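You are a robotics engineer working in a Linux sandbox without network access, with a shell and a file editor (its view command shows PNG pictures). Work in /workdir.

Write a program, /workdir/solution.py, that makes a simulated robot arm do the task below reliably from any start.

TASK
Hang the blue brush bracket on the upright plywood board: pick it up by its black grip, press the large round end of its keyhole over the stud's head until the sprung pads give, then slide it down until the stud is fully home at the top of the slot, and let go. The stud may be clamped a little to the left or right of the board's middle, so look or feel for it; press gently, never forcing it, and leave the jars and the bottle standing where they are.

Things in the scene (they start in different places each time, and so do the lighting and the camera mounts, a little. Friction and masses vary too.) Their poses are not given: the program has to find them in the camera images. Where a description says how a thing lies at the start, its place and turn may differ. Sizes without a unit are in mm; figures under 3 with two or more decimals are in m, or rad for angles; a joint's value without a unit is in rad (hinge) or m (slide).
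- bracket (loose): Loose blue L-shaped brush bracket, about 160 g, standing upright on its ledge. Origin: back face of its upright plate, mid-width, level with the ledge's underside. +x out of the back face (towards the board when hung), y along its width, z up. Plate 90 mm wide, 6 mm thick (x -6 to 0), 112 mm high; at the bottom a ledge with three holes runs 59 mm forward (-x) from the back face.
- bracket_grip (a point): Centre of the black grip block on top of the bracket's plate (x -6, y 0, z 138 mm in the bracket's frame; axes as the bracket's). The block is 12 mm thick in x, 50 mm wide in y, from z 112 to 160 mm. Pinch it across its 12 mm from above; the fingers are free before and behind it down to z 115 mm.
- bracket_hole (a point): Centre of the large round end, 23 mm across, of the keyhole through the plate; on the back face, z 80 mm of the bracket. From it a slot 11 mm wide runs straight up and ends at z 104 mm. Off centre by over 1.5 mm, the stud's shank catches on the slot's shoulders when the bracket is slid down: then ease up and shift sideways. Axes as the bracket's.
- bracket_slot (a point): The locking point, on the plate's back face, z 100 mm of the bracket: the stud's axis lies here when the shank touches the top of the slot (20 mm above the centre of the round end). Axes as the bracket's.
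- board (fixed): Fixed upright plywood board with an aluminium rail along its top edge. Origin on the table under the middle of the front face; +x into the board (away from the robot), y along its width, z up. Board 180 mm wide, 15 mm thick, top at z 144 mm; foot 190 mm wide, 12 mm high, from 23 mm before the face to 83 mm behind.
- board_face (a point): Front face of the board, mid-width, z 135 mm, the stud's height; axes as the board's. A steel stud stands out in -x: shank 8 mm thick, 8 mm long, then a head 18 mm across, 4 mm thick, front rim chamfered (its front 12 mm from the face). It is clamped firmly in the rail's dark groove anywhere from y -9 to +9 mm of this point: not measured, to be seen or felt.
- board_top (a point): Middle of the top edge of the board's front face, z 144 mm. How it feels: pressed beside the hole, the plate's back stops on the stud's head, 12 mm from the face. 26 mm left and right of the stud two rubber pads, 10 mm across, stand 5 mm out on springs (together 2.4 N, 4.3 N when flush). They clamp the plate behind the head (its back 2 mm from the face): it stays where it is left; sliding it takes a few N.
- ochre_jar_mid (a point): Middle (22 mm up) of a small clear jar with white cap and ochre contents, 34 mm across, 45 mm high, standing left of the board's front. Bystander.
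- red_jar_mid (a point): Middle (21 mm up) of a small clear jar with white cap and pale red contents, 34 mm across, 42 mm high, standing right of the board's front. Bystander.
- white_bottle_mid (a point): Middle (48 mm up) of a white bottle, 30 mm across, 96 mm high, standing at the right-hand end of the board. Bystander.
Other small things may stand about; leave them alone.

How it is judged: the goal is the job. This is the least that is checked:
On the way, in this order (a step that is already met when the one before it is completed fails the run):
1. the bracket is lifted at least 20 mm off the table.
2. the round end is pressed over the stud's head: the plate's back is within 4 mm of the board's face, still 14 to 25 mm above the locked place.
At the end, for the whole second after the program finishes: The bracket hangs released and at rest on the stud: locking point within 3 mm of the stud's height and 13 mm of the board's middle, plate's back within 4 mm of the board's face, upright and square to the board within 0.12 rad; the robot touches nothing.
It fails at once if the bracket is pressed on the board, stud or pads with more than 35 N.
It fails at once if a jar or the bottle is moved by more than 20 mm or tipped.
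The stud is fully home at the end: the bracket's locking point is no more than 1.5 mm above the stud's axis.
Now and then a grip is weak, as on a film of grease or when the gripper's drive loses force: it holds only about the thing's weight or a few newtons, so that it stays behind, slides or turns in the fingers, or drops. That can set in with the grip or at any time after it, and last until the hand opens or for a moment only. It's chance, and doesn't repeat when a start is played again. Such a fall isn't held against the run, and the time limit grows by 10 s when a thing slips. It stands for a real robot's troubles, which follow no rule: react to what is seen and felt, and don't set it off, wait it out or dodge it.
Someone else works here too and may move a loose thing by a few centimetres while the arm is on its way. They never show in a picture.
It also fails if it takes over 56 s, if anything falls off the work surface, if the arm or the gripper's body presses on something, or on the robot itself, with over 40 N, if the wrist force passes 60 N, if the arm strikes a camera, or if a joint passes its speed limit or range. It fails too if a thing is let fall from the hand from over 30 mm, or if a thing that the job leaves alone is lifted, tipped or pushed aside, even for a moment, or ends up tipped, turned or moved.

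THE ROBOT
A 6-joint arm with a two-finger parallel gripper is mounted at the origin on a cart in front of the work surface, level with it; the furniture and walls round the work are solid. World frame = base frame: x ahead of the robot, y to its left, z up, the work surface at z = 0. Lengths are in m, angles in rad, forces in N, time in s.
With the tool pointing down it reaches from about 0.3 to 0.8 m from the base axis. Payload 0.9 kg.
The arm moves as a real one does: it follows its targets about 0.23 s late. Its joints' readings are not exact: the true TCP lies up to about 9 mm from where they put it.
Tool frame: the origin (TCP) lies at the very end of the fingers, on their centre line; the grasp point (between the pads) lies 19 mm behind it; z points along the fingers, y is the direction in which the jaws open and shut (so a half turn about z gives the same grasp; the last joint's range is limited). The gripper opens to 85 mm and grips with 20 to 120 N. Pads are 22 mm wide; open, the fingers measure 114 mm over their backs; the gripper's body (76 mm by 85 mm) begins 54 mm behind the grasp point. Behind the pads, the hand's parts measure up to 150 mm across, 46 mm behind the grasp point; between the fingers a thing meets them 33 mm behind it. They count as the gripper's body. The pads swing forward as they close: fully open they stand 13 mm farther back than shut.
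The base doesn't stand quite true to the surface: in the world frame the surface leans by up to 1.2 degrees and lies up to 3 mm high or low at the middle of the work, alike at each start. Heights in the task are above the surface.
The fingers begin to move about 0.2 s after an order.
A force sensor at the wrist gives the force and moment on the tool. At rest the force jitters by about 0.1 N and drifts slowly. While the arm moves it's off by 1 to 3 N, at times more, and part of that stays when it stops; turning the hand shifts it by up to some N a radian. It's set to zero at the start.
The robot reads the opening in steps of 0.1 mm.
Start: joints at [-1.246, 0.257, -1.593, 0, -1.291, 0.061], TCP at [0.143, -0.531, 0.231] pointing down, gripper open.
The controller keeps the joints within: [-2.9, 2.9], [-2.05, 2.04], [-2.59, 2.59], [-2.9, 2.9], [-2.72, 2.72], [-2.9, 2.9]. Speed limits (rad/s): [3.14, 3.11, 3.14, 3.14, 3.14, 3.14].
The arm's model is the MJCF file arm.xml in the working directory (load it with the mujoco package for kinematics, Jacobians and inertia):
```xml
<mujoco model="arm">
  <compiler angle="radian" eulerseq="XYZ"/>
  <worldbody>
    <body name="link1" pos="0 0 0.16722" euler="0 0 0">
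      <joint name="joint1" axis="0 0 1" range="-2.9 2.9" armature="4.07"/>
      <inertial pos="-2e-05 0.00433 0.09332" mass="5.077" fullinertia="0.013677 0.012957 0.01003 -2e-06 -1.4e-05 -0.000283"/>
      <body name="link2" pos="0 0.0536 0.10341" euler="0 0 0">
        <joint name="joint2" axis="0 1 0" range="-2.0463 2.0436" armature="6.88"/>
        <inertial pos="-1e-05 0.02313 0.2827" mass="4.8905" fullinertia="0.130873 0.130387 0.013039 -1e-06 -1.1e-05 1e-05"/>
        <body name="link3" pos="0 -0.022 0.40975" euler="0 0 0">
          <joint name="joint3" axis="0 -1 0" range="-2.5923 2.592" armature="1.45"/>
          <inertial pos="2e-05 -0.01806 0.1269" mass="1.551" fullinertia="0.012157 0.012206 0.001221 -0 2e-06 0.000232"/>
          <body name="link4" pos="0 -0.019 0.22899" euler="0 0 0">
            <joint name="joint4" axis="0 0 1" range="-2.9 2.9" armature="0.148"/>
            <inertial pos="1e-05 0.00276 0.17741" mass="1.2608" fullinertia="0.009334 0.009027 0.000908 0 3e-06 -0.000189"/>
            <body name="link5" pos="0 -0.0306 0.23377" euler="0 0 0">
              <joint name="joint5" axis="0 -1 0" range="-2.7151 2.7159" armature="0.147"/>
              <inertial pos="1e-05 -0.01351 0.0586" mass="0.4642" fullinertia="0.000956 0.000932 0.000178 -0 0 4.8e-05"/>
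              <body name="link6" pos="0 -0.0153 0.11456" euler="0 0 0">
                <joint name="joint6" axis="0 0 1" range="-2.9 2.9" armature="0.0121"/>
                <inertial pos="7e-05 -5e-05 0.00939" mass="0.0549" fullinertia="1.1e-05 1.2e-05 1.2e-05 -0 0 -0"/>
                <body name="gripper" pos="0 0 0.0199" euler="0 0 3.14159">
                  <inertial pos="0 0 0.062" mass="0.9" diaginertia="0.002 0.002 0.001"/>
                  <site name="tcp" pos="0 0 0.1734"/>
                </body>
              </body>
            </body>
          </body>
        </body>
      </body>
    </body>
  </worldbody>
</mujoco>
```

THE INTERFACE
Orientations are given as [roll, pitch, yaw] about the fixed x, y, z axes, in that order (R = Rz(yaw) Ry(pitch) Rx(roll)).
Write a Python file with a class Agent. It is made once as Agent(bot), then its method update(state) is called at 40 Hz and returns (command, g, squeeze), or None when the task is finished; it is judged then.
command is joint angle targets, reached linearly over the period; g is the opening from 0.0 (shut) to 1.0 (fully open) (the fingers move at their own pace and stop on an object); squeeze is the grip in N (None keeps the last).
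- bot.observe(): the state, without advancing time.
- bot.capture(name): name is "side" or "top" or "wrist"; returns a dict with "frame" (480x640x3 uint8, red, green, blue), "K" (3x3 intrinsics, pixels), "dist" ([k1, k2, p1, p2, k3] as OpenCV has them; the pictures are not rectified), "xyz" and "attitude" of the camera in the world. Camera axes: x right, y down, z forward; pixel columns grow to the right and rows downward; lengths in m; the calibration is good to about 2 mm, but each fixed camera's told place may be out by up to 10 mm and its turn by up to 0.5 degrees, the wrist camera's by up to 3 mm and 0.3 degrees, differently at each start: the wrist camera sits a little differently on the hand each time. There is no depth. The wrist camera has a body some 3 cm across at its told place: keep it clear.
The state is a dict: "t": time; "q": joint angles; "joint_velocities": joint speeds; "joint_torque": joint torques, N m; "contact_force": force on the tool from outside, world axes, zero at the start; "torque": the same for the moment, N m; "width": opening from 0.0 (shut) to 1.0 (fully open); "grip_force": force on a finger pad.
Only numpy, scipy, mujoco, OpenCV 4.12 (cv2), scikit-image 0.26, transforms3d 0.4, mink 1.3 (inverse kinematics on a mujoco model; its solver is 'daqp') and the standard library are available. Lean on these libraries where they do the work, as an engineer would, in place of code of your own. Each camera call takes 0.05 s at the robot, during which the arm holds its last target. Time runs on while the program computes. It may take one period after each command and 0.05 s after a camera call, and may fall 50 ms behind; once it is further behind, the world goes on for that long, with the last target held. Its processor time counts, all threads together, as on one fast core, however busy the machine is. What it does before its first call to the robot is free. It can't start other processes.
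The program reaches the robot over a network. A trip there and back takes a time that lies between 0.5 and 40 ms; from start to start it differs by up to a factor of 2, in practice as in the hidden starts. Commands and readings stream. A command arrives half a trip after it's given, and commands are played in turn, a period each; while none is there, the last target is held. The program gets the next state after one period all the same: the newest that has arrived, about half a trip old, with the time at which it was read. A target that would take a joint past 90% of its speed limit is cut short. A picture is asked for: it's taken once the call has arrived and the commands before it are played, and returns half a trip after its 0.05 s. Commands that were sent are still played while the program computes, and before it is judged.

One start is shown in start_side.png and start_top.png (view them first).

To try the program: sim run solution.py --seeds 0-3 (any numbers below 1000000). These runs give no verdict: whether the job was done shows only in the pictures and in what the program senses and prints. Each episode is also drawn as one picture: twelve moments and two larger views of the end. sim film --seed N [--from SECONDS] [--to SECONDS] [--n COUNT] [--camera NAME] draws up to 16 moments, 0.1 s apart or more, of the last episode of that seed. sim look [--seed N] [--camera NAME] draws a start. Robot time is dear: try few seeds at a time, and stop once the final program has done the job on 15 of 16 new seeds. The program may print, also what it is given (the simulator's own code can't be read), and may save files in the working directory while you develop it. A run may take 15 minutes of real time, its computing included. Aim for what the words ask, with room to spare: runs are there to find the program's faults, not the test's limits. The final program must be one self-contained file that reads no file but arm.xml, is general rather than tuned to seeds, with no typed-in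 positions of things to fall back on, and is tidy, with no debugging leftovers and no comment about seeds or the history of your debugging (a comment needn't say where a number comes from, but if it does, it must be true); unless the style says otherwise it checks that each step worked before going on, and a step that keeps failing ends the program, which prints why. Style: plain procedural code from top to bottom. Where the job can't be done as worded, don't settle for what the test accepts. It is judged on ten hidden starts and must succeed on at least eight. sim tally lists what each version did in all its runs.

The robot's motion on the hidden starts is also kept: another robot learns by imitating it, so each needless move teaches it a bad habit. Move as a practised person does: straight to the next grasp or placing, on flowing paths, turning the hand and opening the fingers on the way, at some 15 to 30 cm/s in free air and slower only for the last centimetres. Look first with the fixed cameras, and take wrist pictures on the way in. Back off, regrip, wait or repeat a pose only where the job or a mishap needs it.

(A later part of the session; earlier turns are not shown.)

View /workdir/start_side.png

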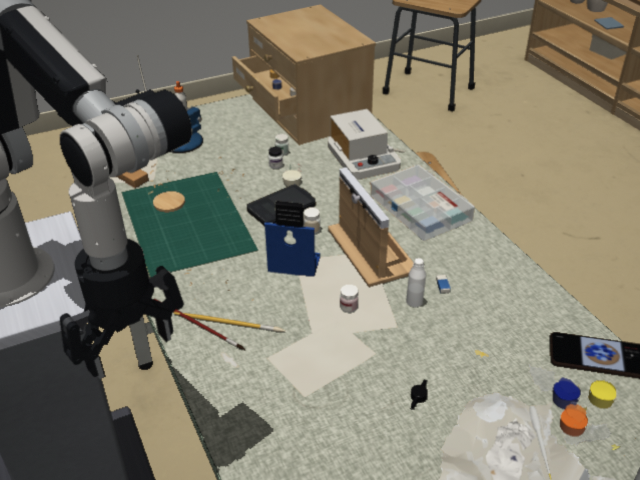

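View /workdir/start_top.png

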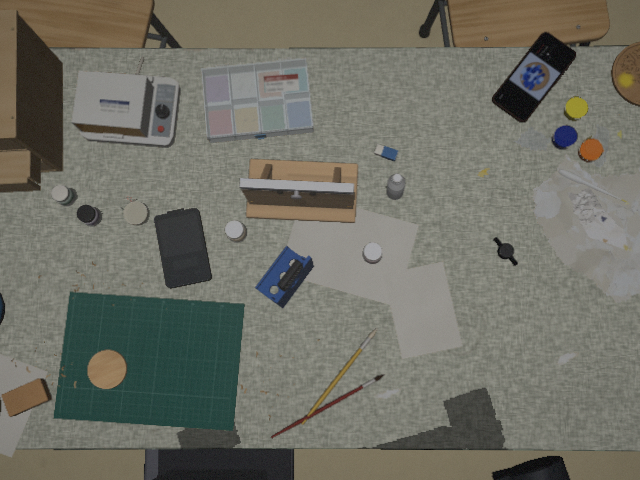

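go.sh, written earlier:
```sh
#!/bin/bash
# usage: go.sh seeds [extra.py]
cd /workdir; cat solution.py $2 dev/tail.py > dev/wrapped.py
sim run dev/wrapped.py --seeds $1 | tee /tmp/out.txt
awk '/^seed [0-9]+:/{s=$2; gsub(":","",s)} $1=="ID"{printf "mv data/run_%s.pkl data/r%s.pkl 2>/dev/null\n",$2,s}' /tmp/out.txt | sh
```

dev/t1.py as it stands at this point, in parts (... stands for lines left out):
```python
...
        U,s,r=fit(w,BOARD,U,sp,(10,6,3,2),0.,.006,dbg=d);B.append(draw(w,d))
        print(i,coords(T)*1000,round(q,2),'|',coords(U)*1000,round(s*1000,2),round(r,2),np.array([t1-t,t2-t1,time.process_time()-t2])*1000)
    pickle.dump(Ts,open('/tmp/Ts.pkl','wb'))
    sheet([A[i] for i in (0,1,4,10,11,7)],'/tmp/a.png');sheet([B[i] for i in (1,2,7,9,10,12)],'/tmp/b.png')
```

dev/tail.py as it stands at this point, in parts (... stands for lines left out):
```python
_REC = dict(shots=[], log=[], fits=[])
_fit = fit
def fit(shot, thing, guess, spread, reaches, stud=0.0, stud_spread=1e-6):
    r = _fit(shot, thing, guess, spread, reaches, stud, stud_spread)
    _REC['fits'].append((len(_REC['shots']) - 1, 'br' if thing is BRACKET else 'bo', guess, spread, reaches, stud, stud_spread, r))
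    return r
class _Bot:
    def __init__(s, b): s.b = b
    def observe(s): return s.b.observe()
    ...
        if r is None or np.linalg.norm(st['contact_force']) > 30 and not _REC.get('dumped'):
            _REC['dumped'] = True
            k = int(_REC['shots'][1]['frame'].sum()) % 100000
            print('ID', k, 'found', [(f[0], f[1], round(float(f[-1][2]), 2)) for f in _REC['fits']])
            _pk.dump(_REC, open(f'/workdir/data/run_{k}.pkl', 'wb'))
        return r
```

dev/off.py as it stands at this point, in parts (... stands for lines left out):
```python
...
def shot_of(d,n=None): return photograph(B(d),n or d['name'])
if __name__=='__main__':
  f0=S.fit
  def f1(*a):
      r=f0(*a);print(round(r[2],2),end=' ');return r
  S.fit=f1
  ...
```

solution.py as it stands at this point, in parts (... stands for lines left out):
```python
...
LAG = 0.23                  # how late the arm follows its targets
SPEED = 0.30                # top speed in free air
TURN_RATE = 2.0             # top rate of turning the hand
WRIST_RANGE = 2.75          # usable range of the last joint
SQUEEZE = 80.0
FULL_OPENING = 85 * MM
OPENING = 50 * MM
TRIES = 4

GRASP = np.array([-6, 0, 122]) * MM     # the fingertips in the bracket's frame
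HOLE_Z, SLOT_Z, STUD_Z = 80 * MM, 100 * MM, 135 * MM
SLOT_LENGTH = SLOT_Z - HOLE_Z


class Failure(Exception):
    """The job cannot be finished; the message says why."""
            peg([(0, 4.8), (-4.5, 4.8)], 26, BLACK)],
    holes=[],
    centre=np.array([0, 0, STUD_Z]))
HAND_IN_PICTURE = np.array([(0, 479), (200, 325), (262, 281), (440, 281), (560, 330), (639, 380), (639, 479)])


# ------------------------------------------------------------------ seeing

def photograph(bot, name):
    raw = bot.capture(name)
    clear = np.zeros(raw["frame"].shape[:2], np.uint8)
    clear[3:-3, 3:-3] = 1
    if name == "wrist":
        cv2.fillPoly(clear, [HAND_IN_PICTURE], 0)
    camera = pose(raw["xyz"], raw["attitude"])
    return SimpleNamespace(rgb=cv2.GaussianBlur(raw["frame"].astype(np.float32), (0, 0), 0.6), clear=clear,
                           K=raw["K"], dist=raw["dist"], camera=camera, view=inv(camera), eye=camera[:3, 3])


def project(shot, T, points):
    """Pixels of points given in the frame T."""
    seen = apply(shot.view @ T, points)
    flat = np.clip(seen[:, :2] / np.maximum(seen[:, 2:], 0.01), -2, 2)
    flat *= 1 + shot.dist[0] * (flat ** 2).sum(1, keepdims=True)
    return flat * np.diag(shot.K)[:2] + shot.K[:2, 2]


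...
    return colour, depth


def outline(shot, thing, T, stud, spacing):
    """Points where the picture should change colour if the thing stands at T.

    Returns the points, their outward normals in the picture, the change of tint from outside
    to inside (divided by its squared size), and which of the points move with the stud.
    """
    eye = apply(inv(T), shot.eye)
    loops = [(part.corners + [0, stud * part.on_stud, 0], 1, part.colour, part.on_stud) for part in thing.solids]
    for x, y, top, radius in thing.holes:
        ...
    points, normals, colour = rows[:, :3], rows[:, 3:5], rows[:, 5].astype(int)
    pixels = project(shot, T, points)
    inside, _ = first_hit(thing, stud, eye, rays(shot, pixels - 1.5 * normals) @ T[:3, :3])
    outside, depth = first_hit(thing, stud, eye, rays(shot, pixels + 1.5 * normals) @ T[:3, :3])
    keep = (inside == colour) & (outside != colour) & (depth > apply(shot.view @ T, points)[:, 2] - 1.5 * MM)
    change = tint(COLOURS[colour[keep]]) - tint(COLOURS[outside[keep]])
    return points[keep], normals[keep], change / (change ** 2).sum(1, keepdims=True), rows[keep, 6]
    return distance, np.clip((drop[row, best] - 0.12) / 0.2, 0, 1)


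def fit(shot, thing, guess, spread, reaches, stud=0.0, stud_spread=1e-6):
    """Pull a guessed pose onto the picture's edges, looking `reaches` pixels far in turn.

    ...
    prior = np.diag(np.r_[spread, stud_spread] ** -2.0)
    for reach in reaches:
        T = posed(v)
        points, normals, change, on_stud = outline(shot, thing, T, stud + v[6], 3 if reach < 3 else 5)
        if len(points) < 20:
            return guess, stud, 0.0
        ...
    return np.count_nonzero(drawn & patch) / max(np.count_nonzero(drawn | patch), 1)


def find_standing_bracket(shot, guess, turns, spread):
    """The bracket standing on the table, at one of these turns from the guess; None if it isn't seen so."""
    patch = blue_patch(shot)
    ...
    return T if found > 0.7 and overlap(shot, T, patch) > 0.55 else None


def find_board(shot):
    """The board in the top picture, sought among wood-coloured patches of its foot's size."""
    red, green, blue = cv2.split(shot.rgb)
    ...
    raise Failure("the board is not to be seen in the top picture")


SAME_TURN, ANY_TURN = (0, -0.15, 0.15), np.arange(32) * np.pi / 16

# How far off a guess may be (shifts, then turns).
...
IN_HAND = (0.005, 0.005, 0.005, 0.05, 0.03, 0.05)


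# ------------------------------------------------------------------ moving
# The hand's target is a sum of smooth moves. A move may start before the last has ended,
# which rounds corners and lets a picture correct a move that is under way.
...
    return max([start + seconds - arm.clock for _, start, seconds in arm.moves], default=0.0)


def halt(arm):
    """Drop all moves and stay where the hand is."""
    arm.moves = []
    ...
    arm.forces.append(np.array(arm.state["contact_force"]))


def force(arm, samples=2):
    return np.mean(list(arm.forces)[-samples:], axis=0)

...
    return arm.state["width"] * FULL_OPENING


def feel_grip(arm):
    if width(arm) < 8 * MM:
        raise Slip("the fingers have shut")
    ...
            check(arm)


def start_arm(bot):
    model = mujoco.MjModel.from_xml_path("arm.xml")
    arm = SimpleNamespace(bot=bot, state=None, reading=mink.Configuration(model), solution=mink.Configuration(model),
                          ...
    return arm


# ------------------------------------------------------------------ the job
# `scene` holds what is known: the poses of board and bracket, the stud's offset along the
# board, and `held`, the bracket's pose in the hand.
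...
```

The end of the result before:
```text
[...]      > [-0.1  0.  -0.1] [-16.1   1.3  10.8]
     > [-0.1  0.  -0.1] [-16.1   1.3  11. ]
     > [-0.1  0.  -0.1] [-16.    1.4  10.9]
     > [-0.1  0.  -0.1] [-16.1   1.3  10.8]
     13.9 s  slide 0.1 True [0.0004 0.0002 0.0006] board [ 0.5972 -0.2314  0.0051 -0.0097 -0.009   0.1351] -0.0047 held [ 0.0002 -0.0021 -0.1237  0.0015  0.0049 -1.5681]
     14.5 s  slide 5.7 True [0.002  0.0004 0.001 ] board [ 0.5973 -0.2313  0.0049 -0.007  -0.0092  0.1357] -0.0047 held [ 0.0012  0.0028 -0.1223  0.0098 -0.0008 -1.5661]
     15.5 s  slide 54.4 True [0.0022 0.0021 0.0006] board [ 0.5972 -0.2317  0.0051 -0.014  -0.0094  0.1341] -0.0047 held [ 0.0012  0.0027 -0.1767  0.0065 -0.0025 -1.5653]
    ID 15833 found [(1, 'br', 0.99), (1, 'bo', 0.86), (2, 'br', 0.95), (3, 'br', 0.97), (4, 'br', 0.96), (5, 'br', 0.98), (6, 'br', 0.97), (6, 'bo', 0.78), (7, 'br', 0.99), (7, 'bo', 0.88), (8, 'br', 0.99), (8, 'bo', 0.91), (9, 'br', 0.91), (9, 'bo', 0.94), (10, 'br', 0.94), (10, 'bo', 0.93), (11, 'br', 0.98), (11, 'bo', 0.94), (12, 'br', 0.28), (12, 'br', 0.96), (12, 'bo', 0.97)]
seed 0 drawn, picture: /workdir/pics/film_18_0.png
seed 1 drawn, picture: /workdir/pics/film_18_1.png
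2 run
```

```bash
cd /workdir; cat > dev/show.py <<'E'
import sys;sys.path.insert(0,'dev')
from off import *
def tile(R,i,size=480,crop=True):
    d=R['shots'][i];sh=shot_of(d);im=(255*(d['frame'][...,::-1]/255)**.7).astype(np.uint8)
    x0,y0,n=(200,90,260) if crop and d['name']=='wrist' else (0,-80,640);k=size/n
    im=cv2.warpAffine(im,np.array([[k,0,-x0*k],[0,k,-y0*k]]),(size,size),flags=cv2.INTER_CUBIC);txt=f'{i} '
    for f in R['fits']:
        if f[0]!=i: continue
        T,s,q=f[-1];p=outline(sh,BRACKET if f[1]=='br' else BOARD,T,s,4)[0];txt+=f'{f[1]}{q:.2f} '
        if len(p):
            for u in project(sh,T,p): cv2.circle(im,tuple(((u-[x0,y0])*k).round().astype(int)),1,(0,255,0) if f[1]=='br' else (0,0,255),-1)
    cv2.putText(im,txt,(5,20),0,.6,(255,255,0),2);return im
if __name__=='__main__':
    ims=[]
    for a in sys.argv[1:]:
        s,l=a.split(':');R=pickle.load(open(f'data/r{s}.pkl','rb'))
        for i in l.split(','): ims.append(tile(R,int(i.rstrip('f')),crop='f' not in i))
    while len(ims)%4: ims.append(ims[0]*0)
    cv2.imwrite('/tmp/a.png',np.vstack([np.hstack(ims[i:i+4]) for i in range(0,len(ims),4)]))
E
python dev/show.py 0:2f,6f,8,9,10,12 1:2f,6f,8,9,10,12
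```

View /tmp/a.png

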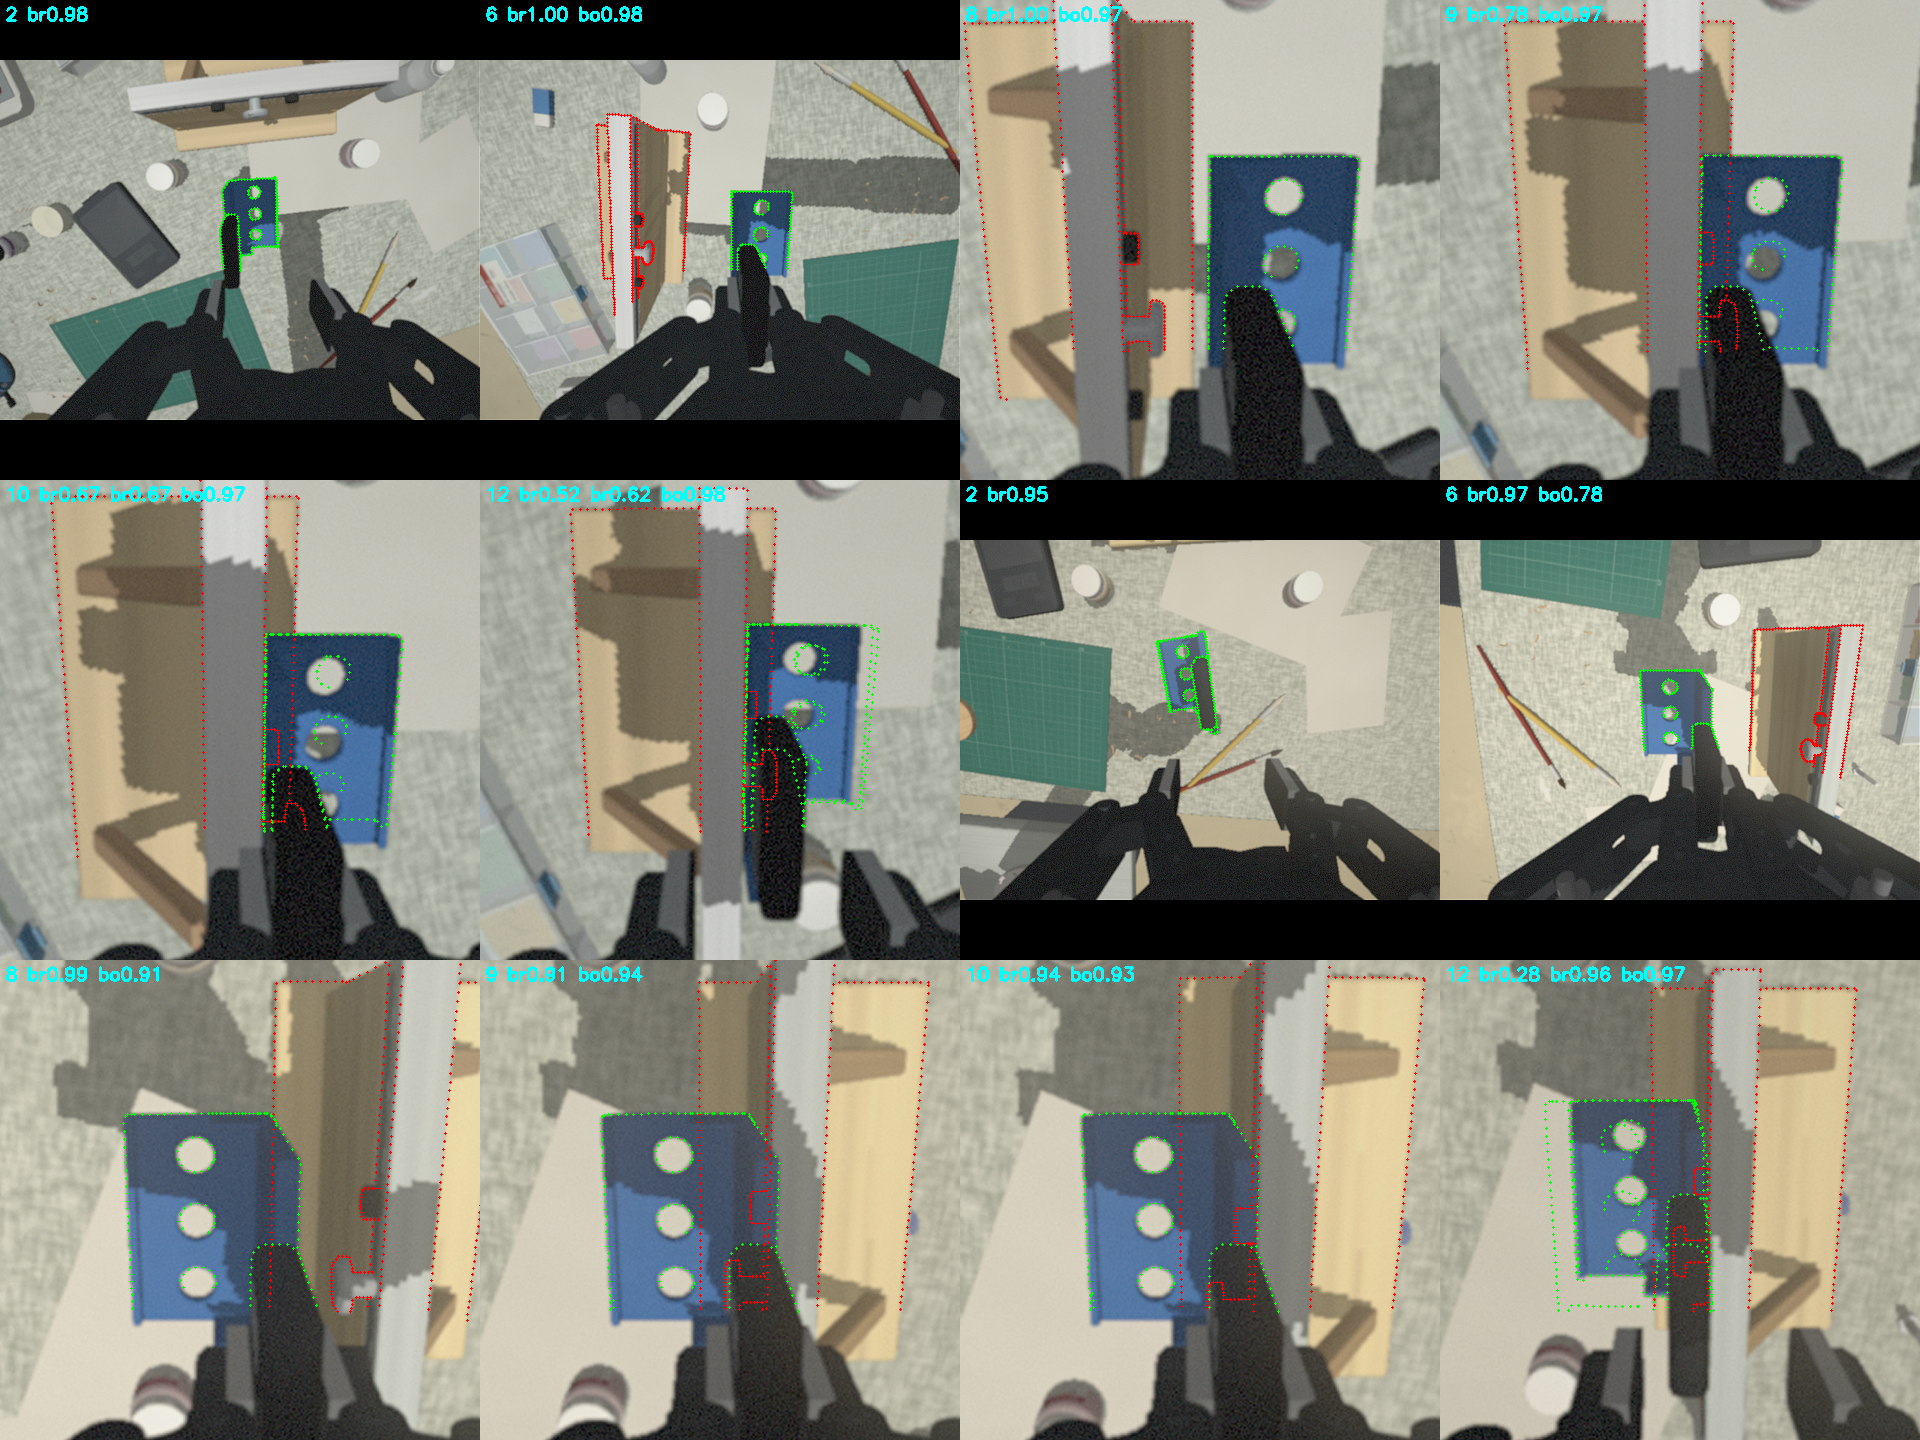

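```bash
cd /workdir; python - <<'E'
s=open('solution.py').read()
# --- seeing
a=s.index("def photograph");b=s.index("def project")
s=s[:a]+'''def photograph(bot, name):
    """A picture with its calibration; `clear` marks the pixels that do not show the hand."""
    raw = bot.capture(name)
    rgb = cv2.GaussianBlur(raw["frame"].astype(np.float32), (0, 0), 0.6)
    clear = np.zeros(rgb.shape[:2], np.uint8)
    clear[3:-3, 3:-3] = 1
    if name == "wrist":
        hand = cv2.fillPoly(np.zeros_like(clear), [HAND_IN_PICTURE], 1)
        dark = cv2.inRange(rgb, (0, 0, 0), (float(np.median(rgb[440::4, 280:420:4])) + 18,) * 3)
        clear[cv2.dilate(hand & dark, np.ones((7, 7))) > 0] = 0
        cv2.fillPoly(clear, [HAND_IN_PICTURE + (0, 35)], 0)
    camera = pose(raw["xyz"], raw["attitude"])
    return SimpleNamespace(rgb=rgb, clear=clear, K=raw["K"], dist=raw["dist"],
                           camera=camera, view=inv(camera), eye=camera[:3, 3])


'''+s[b:]
s=s.replace("(200, 325), (262, 281), (440, 281), (560, 330), (639, 380)","(190, 320), (255, 272), (450, 272), (560, 325), (639, 375)")
s=s.replace("def outline(shot, thing, T, stud, spacing):","def outline(shot, thing, T, stud, spacing, board=None):")
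s=s.replace("""    to inside (divided by its squared size), and which of the points move with the stud.
""","""    to inside (divided by its squared size), and which of the points move with the stud.
    If the board's pose is given, points that it hides are left out.
""")
s=s.replace("""    outside, depth = first_hit(thing, stud, eye, rays(shot, pixels + 1.5 * normals) @ T[:3, :3])
""","""    beside = rays(shot, pixels + 1.5 * normals)
    outside, depth = first_hit(thing, stud, eye, beside @ T[:3, :3])
    if board is not None:
        depth = np.minimum(depth, first_hit(BOARD, 0.0, apply(inv(board), shot.eye), beside @ board[:3, :3])[1])
""")
s=s.replace("stud=0.0, stud_spread=1e-6):","stud=0.0, stud_spread=1e-6, board=None):").replace("3 if reach < 3 else 5)","3 if reach < 3 else 5, board)")
a=s.index("def find_standing_bracket");b=s.index("def find_board")
s=s[:a]+'''def find_standing_bracket(shot, guess, turns, spread, board=None):
    """The bracket standing at one of these turns (roll, pitch, yaw) from the guess; None if it isn't seen so."""
    patch = blue_patch(shot)
    if not patch.any():
        return None
    height = guess[2, 3] + 20 * MM
    middle = at_height(shot, 2 * centroid(patch), height)[0]
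    offset = middle - apply(guess, np.array([-20, 0, 20]) * MM)
    offset[2] = 0
    poses = []
    for turn in turns:
        T = guess @ pose(rpy=turn)
        for _ in range(2):
            drawn = paint_bracket(shot, pose(offset) @ T, shrink=2)
            if drawn.any():
                offset = offset + middle - at_height(shot, 2 * centroid(drawn), height)[0]
        poses.append(pose(offset) @ T)
    best = max(poses, key=lambda T: overlap(shot, T, patch))
    T, _, found = fit(shot, BRACKET, best, spread, (8, 5, 3, 2), board=board)
    return T if found > 0.75 and overlap(shot, T, patch) > 0.55 else None


'''+s[b:]
a=s.index("SAME_TURN, ANY_TURN =");b=s.index("# ------------------------------------------------------------------ moving")
s=s[:a].rstrip()+"\n\n\n"+s[b:]
s=s.replace("""# ------------------------------------------------------------------ seeing
""","""# ------------------------------------------------------------------ seeing

# How far off a guessed pose may be: three shifts, then three turns.
ROUGH = (0.02, 0.02, 0.001, 0.005, 0.005, 0.2)      # on the table, for a fixed camera
LOOSE = (0.01, 0.01, 0.01, 0.03, 0.03, 0.1)         # first seen by the wrist camera
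CLOSE = (0.002, 0.002, 0.002, 0.01, 0.01, 0.02)     # seen by the wrist camera a moment ago
IN_HAND = (0.003, 0.004, 0.003, 0.03, 0.02, 0.02)

# Turns at which the bracket is sought. It leans if it has dropped onto the board's foot.
SAME_TURN = [(0, 0, yaw) for yaw in (0, -0.15, 0.15)]
ANY_TURN = [(0, 0, yaw) for yaw in np.arange(32) * np.pi / 16]
LEANING = [(roll, pitch, yaw) for roll in (-0.12, 0, 0.12) for pitch in (-0.1, -0.2) for yaw in np.arange(-3, 4) * 0.15]

""")
a=s.index("def halt(arm)");b=s.index("def force(arm")
s=s[:a]+'''def target(arm, clock):
    return arm.goal - sum(step * (1 + np.cos(np.pi * min((clock - start) / seconds, 1))) / 2
                          for step, start, seconds in arm.moves)


def brake(arm, seconds=0.15):
    """Drop all moves and slow to a stop."""
    x = target(arm, arm.clock)
    step = (target(arm, arm.clock + PERIOD) - x) / PERIOD * 4 * seconds / np.pi
    arm.goal, arm.moves = x + step / 2, [(step, arm.clock - seconds, 2 * seconds)]


def halt(arm):
    """Drop all moves and stay where the hand is now, which takes the load off a contact."""
    arm.goal, arm.moves = hand_coords(hand_now(arm)), []


def tick(arm):
    """Send one period's command."""
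    arm.clock += PERIOD
    arm.moves = [(step, start, seconds) for step, start, seconds in arm.moves if start + seconds > arm.clock]
    x = target(arm, arm.clock)
    arm.task.set_target(mink.SE3.from_matrix(pose(x[:3], x[3:]) @ TURN_OVER))
    for _ in range(2):
        arm.solution.integrate_inplace(mink.solve_ik(arm.solution, [arm.task], 1.0, "daqp", 1e-6), 1.0)
    if norm(arm.task.compute_error(arm.solution)) > 0.005:
        raise Failure("the hand's path leaves the arm's reach")
    yield arm.solution.q.copy(), arm.opening / FULL_OPENING, SQUEEZE
    arm.forces.append(np.array(arm.state["contact_force"]))


'''+s[b:]
a=s.index("def feel_grip");b=s.index("def start_arm")
s=s[:a]+'''def fingers_empty(arm):
    return width(arm) < 8 * MM


def feel_grip(arm):
    if fingers_empty(arm):
        raise Slip("the fingers have shut")
    if arm.state["grip_force"] < SQUEEZE / 2:
        raise Slip(f"the grip has fallen to {arm.state['grip_force']:.0f} N")


def run(arm, seconds, until=None):
    """Let the moves run on for a while; stops early and returns True once `until(arm)` holds."""
    for _ in range(round(seconds / PERIOD)):
        yield from tick(arm)
        if until and until(arm):
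            return True
    return False


def close_fingers(arm):
    arm.opening = 0.0
    yield from run(arm, 1.0, lambda arm: arm.state["grip_force"] > 0.8 * SQUEEZE and width(arm) < 14 * MM)


def open_fingers(arm, opening):
    arm.opening = opening
    if not (yield from run(arm, 1.5, lambda arm: width(arm) > min(opening - 2 * MM, 24 * MM))):
        raise Failure("the fingers do not open")


'''+s[b:]
a=s.index("# ------------------------------------------------------------------ the job")
s=s[:a]+'''# ------------------------------------------------------------------ what is where
# `scene` holds the poses of board and bracket, the stud's offset along the board, `held`
# (the bracket's pose in the hand) and `stand` (its pose where it last stood on the table).
# At the board, the bracket's place is told by its gap from the face, its rise above the
# locked place and how far it is aside of the stud.

def say(arm, text):
    print(f"{arm.state['t']:5.1f} s  {text}")


def bracket_at(scene, gap, rise, aside=0.0):
    return scene.board @ pose((-gap, scene.stud + aside, STUD_Z - SLOT_Z + rise))


def hand_at(scene, gap, rise, aside=0.0):
    return bracket_at(scene, gap, rise, aside) @ inv(scene.held)


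def placing(scene, bracket):
    """Gap, rise and aside for a pose of the bracket."""
    x, y, z = apply(inv(scene.board) @ bracket, np.array([0, 0, SLOT_Z]))
    return -x, z - STUD_Z, y - scene.stud


def placing_now(arm, scene):
    return placing(scene, hand_now(arm) @ scene.held)


def tilt(T):
    return np.arccos(np.clip(T[2, 2], -1, 1))


def survey(arm):
    top = photograph(arm.bot, "top")
    bracket = find_standing_bracket(top, pose(), ANY_TURN, ROUGH)
    if bracket is None:
        raise Failure("no standing bracket is to be seen in the top picture")
    board, stud = find_board(top)
    return SimpleNamespace(board=board, stud=stud, bracket=bracket, stand=bracket, held=None)


def look_at_standing(arm, scene):
    """Measure the standing bracket; returns how far its grip is from where it was thought (inf if unseen)."""
    shot = photograph(arm.bot, "wrist")
    upright = pose(scene.bracket[:3, 3], (0, 0, coords(scene.bracket)[5]))
    for guess, turns in ((scene.bracket, SAME_TURN), (upright, ANY_TURN), (upright, LEANING)):
        bracket = find_standing_bracket(shot, guess, turns, LOOSE, scene.board)
        if bracket is not None:
            off = norm(apply(bracket, GRASP) - apply(scene.bracket, GRASP))
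            scene.bracket = scene.stand = bracket
            return off
    return np.inf


def look_near(shot, scene, guess):
    """Measure the bracket near a guess, from which it may have slid or swung; returns whether it was found."""
    bracket, _, found = fit(shot, BRACKET, guess, IN_HAND, (8, 4, 2.5, 2), board=scene.board)
    if found < 0.85:
        patch = blue_patch(shot)
        slid = [guess @ pose(GRASP + [0, 0, z], (roll, 0, 0)) @ pose(-GRASP)
                for z in np.arange(-32, 17, 8) * MM for roll in np.arange(-4, 5) * 0.1]
        guess = max(slid, key=lambda T: overlap(shot, T, patch))
        other, _, other_found = fit(shot, BRACKET, guess, LOOSE, (8, 5, 3, 2), board=scene.board)
        if other_found > found + 0.05:
            bracket, found = other, other_found
    if found > 0.7:
        scene.bracket = bracket
    return found > 0.7


def look_at_held(arm, scene):
    """Measure the bracket in the hand; returns the picture and how far the bracket has slid (inf if unseen)."""
    shot = photograph(arm.bot, "wrist")
    hand = shot.camera @ arm.hand_in_camera
    if not look_near(shot, scene, hand @ scene.held):
        return shot, np.inf
    ends = np.array([(0, 0, 40 * MM), GRASP])
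    slide = norm((apply(inv(hand @ scene.held) @ scene.bracket, ends) - ends)[:, 1:], axis=1).max()
    scene.held = inv(hand) @ scene.bracket
    return shot, slide


def look_at_board(shot, scene, search):
    """Measure board and stud past the bracket, seeking them first if `search`; returns whether they were found."""
    shot.clear[cv2.dilate(paint_bracket(shot, scene.bracket, grip=1), np.ones((9, 9))) > 0] = 0
    column, row = project(shot, scene.board, BOARD.centre[None])[0]
    if not (60 < column < 580 and 40 < row < 310):
        return False
    if search:
        guess = shift_onto_edges(shot, BOARD, scene.board, scene.stud, 30 * MM)
        board, stud, found = fit(shot, BOARD, guess, LOOSE, (10, 5, 2.5), scene.stud, 2 * MM)
    else:
        board, stud, found = fit(shot, BOARD, scene.board, CLOSE, (6, 2.5, 2), scene.stud, 1 * MM)
    if found > 0.6:
        scene.board, scene.stud = board, stud
    return found > 0.6


def look_at_both(arm, scene, search):
    """Check that the bracket sits still in the fingers; returns whether the board was measured too."""
    shot, slide = look_at_held(arm, scene)
    if slide == np.inf:
        raise Slip("the bracket is not to be seen in the fingers")
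    if slide > 4 * MM:
        raise Slip(f"the bracket has slid {slide / MM:.0f} mm in the fingers")
    return look_at_board(shot, scene, search)


# ------------------------------------------------------------------ the steps

def choose_grasp(arm, scene):
    """The hand's pose in the bracket's frame, the way round that turns the hand least and stays in range."""
    options = []
    for turn in (-np.pi / 2, np.pi / 2):
        grasp = pose(GRASP, (0, 0, turn))
        stops = [hand_coords(T @ grasp) for T in (scene.bracket, bracket_at(scene, 0, 0))]
        wrist = max(abs(x[5] - np.arctan2(x[1], x[0])) for x in stops)
        turning = abs(stops[0][5] - arm.goal[5]) + abs(stops[1][5] - stops[0][5])
        options.append((turning + 100 * max(wrist - WRIST_RANGE, 0), grasp))
    return min(options, key=lambda entry: entry[0])[1]


def room_behind_grip(scene):
    """The widest opening at which a finger passes between the grip and the stud's head."""
    distance = -apply(inv(scene.board) @ scene.bracket, GRASP)[0]
    return 2 * (distance - HEAD_FRONT - FINGER_THICKNESS - 4 * MM)


def go_over_bracket(arm, scene, grasp, lead):
    """Bring the hand over the grip, rising first if it is low; returns `lead` seconds before it is there."""
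    over = scene.bracket @ pose((0, 0, HOVER)) @ grasp
    if arm.goal[2] < over[2, 3] - 25 * MM:
        yield from run(arm, 0.7 * shift(arm, (0, 0, over[2, 3] - arm.goal[2]), 0.2))
    far = norm(over[:3, 3] - arm.goal[:3]) > 0.1
    move(arm, over, SPEED if far else 0.15)
    yield from run(arm, time_left(arm) - lead)


def descend_on_grip(arm, scene, grasp):
    """Lower the open fingers round the grip, correcting by pictures; returns whether they got there."""
    rest = force(arm, 6)
    seconds = move(arm, scene.bracket @ grasp, 0.15)
    for share in (0.4, 0.55):
        if (yield from run(arm, share * seconds, lambda arm: force(arm)[2] - rest[2] > 12)):
            halt(arm)
            return False
        if look_at_standing(arm, scene) > 8 * MM:
            brake(arm)
            return False
        move(arm, scene.bracket @ grasp, 0.1, 0.25)
    return True


def pick(arm, scene):
    """Reach for the standing bracket and close on its grip."""
    for _ in range(TRIES):
        grasp = choose_grasp(arm, scene)
        arm.opening = np.clip(room_behind_grip(scene), NARROW_OPENING, OPENING)
        off = coords(inv(scene.bracket @ grasp) @ goal_pose(arm))
        if norm(off[:2]) > 5 * MM or abs(off[5]) > 0.15:
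            yield from go_over_bracket(arm, scene, grasp, 0.3)
            if look_at_standing(arm, scene) == np.inf:
                yield from run(arm, time_left(arm) + LAG)
                find_again(arm, scene)
            grasp = choose_grasp(arm, scene)
            yield from go_over_bracket(arm, scene, grasp, 0.25)
        if room_behind_grip(scene) < NARROW_OPENING:
            grasp = pose((0, 0, 25 * MM)) @ grasp      # too near the board: keep the fingertips above the stud
        if (yield from descend_on_grip(arm, scene, grasp)):
            yield from close_fingers(arm)
            scene.held = inv(hand_now(arm)) @ scene.bracket
            return feel_grip(arm)
        say(arm, "the bracket is not where it was seen; reaching again")
        yield from run(arm, shift(arm, (0, 0, max(scene.bracket[2, 3] + GRASP[2] + HOVER - arm.goal[2], 0)), 0.2))
    raise Failure("the fingers do not get round the bracket's grip")


def carry(arm, scene):
    """Lift the bracket over the jars, turn it, and bring its keyhole in front of the stud."""
    high = SLOT_LENGTH + 8 * MM
    seconds = shift(arm, (0, 0, STUD_Z - SLOT_Z + high), 0.2)
    yield from run(arm, 0.85 * seconds, feel_grip)
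    look_at_both(arm, scene, search=True)
    if inv(scene.held)[2, 3] > GRASP[2] + 12 * MM:
        raise Slip("only the top of the grip is in the fingers")
    # It lines up with the stud far enough out to turn freely, and comes in between the jars.
    turn = abs(coords(inv(scene.board) @ scene.bracket)[5])
    gap = max(placing(scene, scene.bracket)[0], np.interp(turn, (0.2, 1.2), (55 * MM, 100 * MM)))
    seconds = move(arm, hand_at(scene, gap, high), 0.25)
    yield from run(arm, 0.55 * seconds, feel_grip)
    move(arm, hand_at(scene, 50 * MM, high - 4 * MM), 0.2, 0.45 * seconds + 0.2)
    yield from run(arm, time_left(arm) - 0.15, feel_grip)
    for _ in range(TRIES):
        if look_at_both(arm, scene, search=True):
            return
        yield from run(arm, time_left(arm) + LAG, feel_grip)
    raise Failure("the board is not to be seen in the wrist picture")


def line_up(arm, scene):
    """Come close before the stud, until a picture asks for no more than a small correction."""
    for _ in range(TRIES):
        move(arm, hand_at(scene, 22 * MM, SLOT_LENGTH), 0.08)
        yield from run(arm, time_left(arm) - 0.05, feel_grip)
        seen = look_at_both(arm, scene, search=False)
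        _, rise, aside = placing(scene, goal_pose(arm) @ scene.held)
        if seen and np.hypot(rise - SLOT_LENGTH, aside) < 2.5 * MM:
            return
    raise Failure("the pictures do not agree on where the stud is")


def felt(arm, scene):
    """Force on the hand in the board's axes, from the reading taken in free air before the stud."""
    return (force(arm) - scene.rest) @ scene.board[:3, :3]


def keep_pressing(arm, scene, gain):
    """Move the goal a little towards the board or away from it, to hold the pressing force."""
    speed = np.clip(gain * (PRESS + felt(arm, scene)[0]), -6 * MM, 6 * MM)
    arm.goal[:3] += scene.board[:3, 0] * speed * PERIOD


def press_flush(arm, scene):
    """Press on until the plate is felt to stop; returns whether it stopped on the board's face."""
    for _ in range(round(3.0 / PERIOD)):
        yield from tick(arm)
        gap, pressing = placing_now(arm, scene)[0], -felt(arm, scene)[0]
        if gap > 7 * MM and pressing > PRESS + 2:
            return False
        if gap < 3.5 * MM and pressing > PRESS - 1:
            return True
        if gap < -5 * MM or fingers_empty(arm):
            raise Slip("the bracket was not felt to meet the board")
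        if not arm.moves:
            keep_pressing(arm, scene, 1.5 * MM)
    return False


def press_over_head(arm, scene):
    """Press the keyhole's round end over the stud's head; if the plate stops on the head, try a little beside."""
    for up, aside in np.array([(0, 0), (0, 0), (2.5, 0), (-2.5, 0), (0, 2.5), (0, -2.5)]) * MM:
        yield from line_up(arm, scene)
        move(arm, hand_at(scene, 22 * MM, SLOT_LENGTH + up, aside), 0.05)
        seconds = move(arm, hand_at(scene, 0, SLOT_LENGTH + up, aside), 0.035)
        yield from run(arm, seconds, lambda arm: feel_grip(arm) or placing_now(arm, scene)[0] < HEAD_FRONT + 4 * MM)
        scene.rest = force(arm, 6)
        # From here on the stud is the best support for the bracket, so a weak grip carries on.
        if (yield from press_flush(arm, scene)):
            return
        halt(arm)
        say(arm, "the plate stopped on the stud's head; lining up again")
    raise Failure("the keyhole does not go over the stud's head")


def slide_down(arm, scene):
    """Slide the pressed bracket down until something stops it; returns whether a stop was felt."""
    down = -scene.board[:3, 2]
    shift(arm, down * max(placing(scene, goal_pose(arm) @ scene.held)[1], 0), 0.03)
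    drag = [4.0]
    while placing(scene, goal_pose(arm) @ scene.held)[1] > -7 * MM and not fingers_empty(arm):
        yield from tick(arm)
        _, sideways, upward = felt(arm, scene)
        if upward > np.clip(np.median(drag) + 5, 9, 16):
            return True
        if placing_now(arm, scene)[1] > 4 * MM:
            drag.append(upward)
        keep_pressing(arm, scene, 0.4 * MM)
        # A shoulder of the slot pushes the plate sideways, and the hand gives way to that.
        arm.goal[:3] += scene.board[:3, 1] * (sideways - np.clip(sideways, -2.5, 2.5)) * 0.8 * MM * PERIOD
        if time_left(arm) < 0.15:
            arm.goal[:3] += down * 6 * MM * PERIOD
    return False


def regrip_on_stud(arm, scene):
    """Take a fresh grip of the hanging bracket."""
    grasp = inv(scene.held)
    grasp = pose((grasp[0, 3], 0, GRASP[2]), (0, 0, np.copysign(np.pi / 2, coords(grasp)[5])))
    yield from open_fingers(arm, NARROW_OPENING + 6 * MM)
    yield from run(arm, move(arm, scene.bracket @ grasp, 0.08) + LAG)
    scene.rest = force(arm, 4)
    yield from close_fingers(arm)
    scene.held = inv(hand_now(arm)) @ scene.bracket
    look_at_held(arm, scene)


def slide_home(arm, scene):
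    """Slide until the top of the slot is felt and a picture agrees."""
    for _ in range(TRIES + 1):
        stopped = yield from slide_down(arm, scene)
        sideways = felt(arm, scene)[1]
        _, slide = look_at_held(arm, scene)
        halt(arm)
        gap, rise, aside = placing(scene, scene.bracket)
        if slide == np.inf or gap > 7 * MM or rise < -8 * MM:
            raise Slip("the bracket is not on the stud")
        if stopped and rise < 3 * MM and tilt(inv(scene.board) @ scene.bracket) < 0.05:
            return
        if rise < SLOT_LENGTH - 6 * MM and (slide > 3 * MM or not stopped or arm.state["grip_force"] < SQUEEZE / 2):
            say(arm, f"the fingers slid with the bracket {rise / MM:.0f} mm above home; gripping again")
            yield from regrip_on_stud(arm, scene)
            _, rise, aside = placing(scene, scene.bracket)
        else:
            say(arm, f"caught {rise / MM:.0f} mm above home; easing up and shifting sideways")
            rise, aside = min(rise + 3 * MM, SLOT_LENGTH), aside + np.copysign(1.2 * MM, sideways)
        yield from run(arm, move(arm, hand_at(scene, 0, rise, aside), 0.03))
        if not (yield from press_flush(arm, scene)):
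            raise Slip("the plate no longer lies on the board")
    raise Failure("the bracket does not slide home")


def let_go(arm, scene):
    """Open, rise clear, and check in a picture that the bracket hangs at home."""
    yield from open_fingers(arm, NARROW_OPENING + 12 * MM)
    yield from run(arm, shift(arm, (0, 0, HOVER), 0.2))
    seen = look_near(photograph(arm.bot, "wrist"), scene, bracket_at(scene, 2 * MM, 0))
    yield from run(arm, LAG)
    gap, rise, _ = placing(scene, scene.bracket)
    if not seen or gap > 5 * MM or abs(rise) > 5 * MM or tilt(inv(scene.board) @ scene.bracket) > 0.1:
        raise Slip("the bracket was not left hanging at home")
    say(arm, f"the bracket hangs on the stud (seen {gap / MM:.1f} mm from the face, {rise / MM:+.1f} mm from home)")


# ------------------------------------------------------------------ after a slip

def set_down(arm, scene):
    """Stand the bracket on the nearer clear spot: where it stood, or between the jars before the board."""
    _, slide = look_at_held(arm, scene)
    spots = [bracket_at(scene, 55 * MM, SLOT_Z - STUD_Z)]
    if placing(scene, scene.stand)[0] > 45 * MM:
        spots.append(scene.stand)
    hands = [spot @ inv(scene.held) for spot in spots]
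    if scene.bracket[2, 3] < scene.stand[2, 3] + 3 * MM and slide < np.inf:
        return
    low = min(hands, key=lambda T: norm((hand_coords(T) - arm.goal) * (1, 1, 0, 0, 0, 0.1)))
    seconds = move(arm, pose((0, 0, arm.goal[2] - low[2, 3])) @ low, 0.2, 0.2)
    if (yield from run(arm, seconds - 0.2, fingers_empty)):
        return brake(arm)
    rest = force(arm, 6)

    def landed(arm):
        return fingers_empty(arm) or force(arm)[2] - rest[2] > 6

    if not (yield from run(arm, move(arm, pose((0, 0, -1 * MM)) @ low, 0.09) + LAG, landed)):
        scene.bracket = low @ scene.held
        return
    halt(arm)


def find_again(arm, scene):
    """Find the bracket on the table, by the wrist camera or else by the fixed ones."""
    if look_at_standing(arm, scene) < np.inf:
        return
    for name in ("side", "top"):
        bracket = find_standing_bracket(photograph(arm.bot, name), pose(), ANY_TURN, ROUGH)
        if bracket is not None:
            scene.bracket = scene.stand = bracket
            return
    raise Failure("the bracket is not to be seen standing; it may have fallen over")


def recover(arm, scene):
    """Get the bracket out of the fingers and onto the table, and find it there."""
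    brake(arm)
    if arm.opening == 0 and not fingers_empty(arm):
        yield from set_down(arm, scene)
    dropped = fingers_empty(arm) or arm.opening > 0
    scene.bracket = hand_now(arm) @ scene.held
    scene.bracket[2, 3] = scene.stand[2, 3]
    if dropped:
        shift(arm, (0, 0, max(scene.stand[2, 3] + GRASP[2] + HOVER - arm.goal[2], 0)), 0.15)
    yield from open_fingers(arm, np.clip(room_behind_grip(scene), NARROW_OPENING, OPENING))
    yield from run(arm, time_left(arm) + 0.1)
    for _ in range(TRIES):
        if look_at_standing(arm, scene) < 2 * MM:      # twice alike: it has stopped rocking
            return
        yield from run(arm, 0.25)
    find_again(arm, scene)


# ------------------------------------------------------------------ the job

def job(arm):
    scene = survey(arm)
    for _ in range(TRIES):
        try:
            yield from pick(arm, scene)
            yield from carry(arm, scene)
            yield from press_over_head(arm, scene)
            yield from slide_home(arm, scene)
            yield from let_go(arm, scene)
            return
        except Slip as why:
            say(arm, f"{why}; picking it up afresh")
            yield from recover(arm, scene)
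    raise Failure("the bracket keeps slipping")


class Agent:
    def __init__(self, bot):
        self.arm = start_arm(bot)
        self.steps = job(self.arm)

    def update(self, state):
        self.arm.state = state
        try:
            return next(self.steps, None)
        except Failure as why:
            say(self.arm, f"giving up: {why}")
            return None
'''
s=s.replace("WRIST_RANGE = 2.75          # usable range of the last joint","WRIST_RANGE = 2.6           # how far the last joint is planned to turn")
s=s.replace("""OPENING = 50 * MM
TRIES = 4
""","""OPENING = 50 * MM
NARROW_OPENING = 22 * MM
FINGER_THICKNESS = 14.5 * MM
HOVER = 75 * MM             # height above the grasp at which the fingers are clear of the grip
PRESS = 7.0                 # force on the board; the pads need 4.3 N of it
TRIES = 4
""").replace("SLOT_LENGTH = SLOT_Z - HOLE_Z\n","SLOT_LENGTH = SLOT_Z - HOLE_Z\nHEAD_FRONT = 12 * MM                    # from the board's face\n")
open('solution.py','w').write(s)
t=open('dev/tail.py').read()
t=t.replace("stud_spread=1e-6):","stud_spread=1e-6, board=None):").replace("reaches, stud, stud_spread)\n","reaches, stud, stud_spread, board)\n").replace("stud, stud_spread, r))","stud, stud_spread, board, r))")
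t=t.replace("class _Bot:",'''def _trace(name):
    f = globals()[name]
    def g(arm, scene, *a):
        r = yield from f(arm, scene, *a)
        x = ''
        if scene.held is not None: x = f"fk {np.round(np.array(placing_now(arm, scene))*1000,1)} held {(coords(inv(scene.held))*1000).round(1)}"
        if hasattr(scene, 'rest'): x += f" F {felt(arm, scene).round(1)}"
        say(arm, f"   .{name} -> {r} {x}")
        return r
    globals()[name] = g
for _n in 'pick carry press_flush slide_down regrip_on_stud set_down recover'.split(): _trace(_n)
class _Bot:''')
t=t.replace("[(f[0], f[1], round(float(f[-1][2]), 2)) for f in _REC['fits']]","' '.join(f'{f[0]}{f[1]}{f[-1][2]:.2f}' for f in _REC['fits'])")
open('dev/tail.py','w').write(t)
t=open('dev/show.py').read().replace("T,s,4)[0]","T,s,4,f[-2])[0]");open('dev/show.py','w').write(t)
t=open('dev/off.py').read().replace("def f1(*a):","def f1(*a,**k):").replace("f0(*a)","f0(*a,**k)");open('dev/off.py','w').write(t)
E
OMP_NUM_THREADS=1 python dev/off.py | cut -c1-70; dev/go.sh 0-3
```

```text
0.99 0.98 data/s00.pkl 0.82 [ 0.524 -0.165  1.225] [ 0.616 -0.236 -0.2
0.99 0.86 data/s01.pkl 0.74 [ 0.425 -0.25  -1.348] [ 0.587 -0.217  0.1
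0.99 0.95 data/s02.pkl 0.78 [ 0.497 -0.315 -1.16 ] [ 0.605 -0.33  -0.2
0.97 0.95 data/s03.pkl 0.81 [ 0.427 -0.24   1.414] [ 0.574 -0.386 -0.0
0.94 0.96 data/s04.pkl 0.79 [ 0.452 -0.201  0.17 ] [ 0.544 -0.276 -0.2
0.99 0.92 data/s05.pkl 0.78 [ 0.46  -0.235 -0.697] [ 0.581 -0.243 -0.1
0.87 0.79 data/s06.pkl 0.73 [ 0.474 -0.286  0.836] [ 0.571 -0.331 -0.1
0.97 0.95 data/s07.pkl 0.8 [ 0.473 -0.412 -1.114] [ 0.603 -0.33  -0.19
0.96 0.98 data/s08.pkl 0.66 [ 0.401 -0.298 -2.718] [ 0.553 -0.323  0.0
0.96 0.92 data/s09.pkl 0.83 [ 0.469 -0.143  1.624] [ 0.635 -0.288  0.0
0.95 0.93 data/s10.pkl 0.66 [ 0.427 -0.277 -1.841] [ 0.589 -0.379 -0.2
0.98 0.96 data/s11.pkl 0.7 [ 0.375 -0.251 -3.079] [ 0.544 -0.329 -0.19
seed 0: ran (14.23 s)
  peaks (forces smoothed over 0.04 s; joint_speed as a share of its limit): {'wrist_N': 17.31, 'joint_speed': 0.55}
  printed:
      4.1 s     .pick -> None fk [114.8 -32.8  35.9] held [   -5.7    -0.5   123.5    -0.8    -0.4 -1571.3]
      5.8 s     .carry -> None fk [80.4 25.2 -1.3] held [   -5.8    -0.6   123.7    -0.6     3.9 -1571.6]
      7.8 s     .press_flush -> True fk [ 0.6 19.7  0. ] held [   -5.8    -0.6   123.7    -0.1     3.6 -1570.9] F [-6.3  0.6  1.9]
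      9.9 s     .slide_down -> False fk [ 0.8 -2.4  0.1] held [   -5.8    -0.6   123.7    -0.1     3.6 -1570.9] F [-8.9 -0.4  6.5]
      9.9 s  the fingers slid with the bracket -1 mm above home; gripping again
     11.2 s     .regrip_on_stud -> None fk [ 1.6 -0.3 -0.8] held [   -5.9     0.3   122.      4.3    -2.6 -1572.9] F [-1.3  0.1  2.8]
     11.6 s     .press_flush -> True fk [ 0.5 -0.3 -0.8] held [   -5.9     0.3   122.      4.3    -2.6 -1572.9] F [-6.4  0.7  3.9]
     11.6 s     .slide_down -> True fk [ 0.5 -0.4 -0.8] held [   -5.9     0.3   122.      4.3    -2.6 -1572.9] F [-8.4  1.   9.3]
     12.9 s  the bracket hangs on the stud (seen 2.5 mm from the face, -1.1 mm from home)
    ID 84152 found 1br0.99 1bo0.99 2br1.00 3br0.95 4br0.98 5br0.92 6br0.92 6bo0.97 7br0.92 7bo0.98 8br0.92 9br0.95 10br0.94 11br0.97
seed 1: ran (11.67 s)
  peaks (forces smoothed over 0.04 s; joint_speed as a share of its limit): {'wrist_N': 18.78, 'joint_speed': 0.56}
  printed:
      3.4 s     .pick -> None fk [158.1 -28.9 -18.8] held [  -5.5    0.3  122.8   -1.1   -1.  1570.4]
      5.2 s     .carry -> None fk [106.3  27.7  14.5] held [  -2.8   -0.2  122.9    1.4   -0.7 1564.6]
      7.5 s     .press_flush -> True fk [ 0.8 19.4  0. ] held [  -2.8   -0.2  122.9    2.4   -0.5 1565.9] F [-6.1  1.2  1.1]
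      8.7 s     .slide_down -> True fk [ 0.8  3.  -0.2] held [  -2.8   -0.2  122.9    2.4   -0.5 1565.9] F [-10.8   4.5  10.8]
      8.7 s  caught 3 mm above home; easing up and shifting sideways
      9.1 s     .press_flush -> True fk [1.1 3.  0.1] held [  -2.7   -0.4  122.8   -1.4    0.4 1563.3] F [-9.7  3.8 13.5]
      9.1 s     .slide_down -> True fk [1.1 3.1 0.1] held [  -2.7   -0.4  122.8   -1.4    0.4 1563.3] F [-9.4  3.9 11.6]
     10.4 s  the bracket hangs on the stud (seen 3.2 mm from the face, +3.5 mm from home)
    ID 15833 found 1br0.99 1bo0.86 2br0.98 3br0.97 4br0.96 5br0.95 6br0.93 6bo0.76 7br0.96 7bo0.93 8br0.93 9br0.94 10br0.96
seed 2: ran (14.28 s)
  peaks (forces smoothed over 0.04 s; joint_speed as a share of its limit): {'wrist_N': 14.77, 'joint_speed': 0.5}; upsets: ['bracket was moved 19 mm at 2.3 s']
  printed:
      2.4 s  the bracket is not where it was seen; reaching again
      4.4 s     .pick -> None fk [ 88.5 -34.2 -18.9] held [   -5.7     0.3   123.5     0.2     0.9 -1572.1]
      5.6 s     .carry -> None fk [ 77.4  27.4 -11. ] held [   -6.3    -0.1   122.8     5.8     0.2 -1571.2]
      7.5 s     .press_flush -> True fk [ 1.2 19.7  0. ] held [   -6.3    -0.2   123.4     5.5     0.9 -1570.8] F [-6.3  0.  -2. ]
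      9.6 s     .slide_down -> False fk [ 1.1 -1.3 -0.3] held [   -6.3    -0.2   123.4     5.5     0.9 -1570.8] F [-8.8 -0.8  5.9]
      9.6 s  the fingers slid with the bracket 1 mm above home; gripping again
     10.8 s     .regrip_on_stud -> None fk [ 2.3  0.2 -1.1] held [   -6.2     0.4   122.2    13.4    -1.4 -1569.1] F [ 0.1 -0.4 -2.6]
     11.3 s     .press_flush -> True fk [ 1.  -1.1 -1.4] held [   -6.2     0.4   122.2    13.4    -1.4 -1569.1] F [-6.1  0.5  6.2]
     11.7 s     .slide_down -> True fk [ 0.9 -1.1 -1.4] held [   -6.2     0.4   122.2    13.4    -1.4 -1569.1] F [-9.1  0.9  9.2]
     13.0 s  the bracket hangs on the stud (seen 3.1 mm from the face, -1.1 mm from home)
    ID 91399 found 1br0.99 1bo0.95 2br0.96 3br0.96 4br0.85 5br0.89 6br0.94 7br0.92 8br0.93 8bo0.94 9br0.92 9bo0.97 10br0.91 11br0.95 12br0.91 13br0.94
seed 3: ran (14.58 s)
  peaks (forces smoothed over 0.04 s; joint_speed as a share of its limit): {'wrist_N': 16.03, 'joint_speed': 0.45}; upsets: ['bracket was moved 25 mm at 1.4 s']
  printed:
      3.5 s     .pick -> None fk [163.2 -31.8 177.7] held [   -6.3    -0.4   123.4    -0.3    -0.1 -1572.2]
      5.4 s     .carry -> None fk [102.1  21.4  -8.7] held [   -6.6    -0.7   125.1     4.3     2.2 -1574.1]
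      7.4 s     .press_flush -> True fk [ 0.7 20.3 -0.1] held [   -6.5    -1.    126.      4.1     4.5 -1574. ] F [-6.2 -0.8 -1.4]
      9.5 s     .slide_down -> False fk [ 0.7 -1.2 -0.5] held [   -6.5    -1.    126.      4.1     4.5 -1574. ] F [-9.3 -0.3  5. ]
      9.5 s  the fingers slid with the bracket 1 mm above home; gripping again
     10.8 s     .regrip_on_stud -> None fk [ 1.7  1.2 -1.7] held [   -6.7     0.4   122.2    10.8    -0.4 -1568.8] F [ 0.1  0.1 -3.5]
     11.5 s     .press_flush -> True fk [ 0.4 -0.2 -1.8] held [   -6.7     0.4   122.2    10.8    -0.4 -1568.8] F [-6.   0.9  3.2]
     12.0 s     .slide_down -> True fk [ 0.4 -0.3 -1.8] held [   -6.7     0.4   122.2    10.8    -0.4 -1568.8] F [-8.9  2.9  9.2]
     13.3 s  the bracket hangs on the stud (seen 2.3 mm from the face, -0.7 mm from home)
    ID 88744 found 1br0.97 1bo0.95 2br0.98 3br0.99 4br0.98 5br0.92 6br0.90 6bo0.91 7br0.89 7bo0.98 8br0.96 9br0.95 10br0.90 11br0.92
seed 0 drawn, picture: /workdir/pics/film_22_0.png
seed 1 drawn, picture: /workdir/pics/film_22_1.png
seed 2 drawn, picture: /workdir/pics/film_22_2.png
seed 3 drawn, picture: /workdir/pics/film_22_3.png
4 run
```

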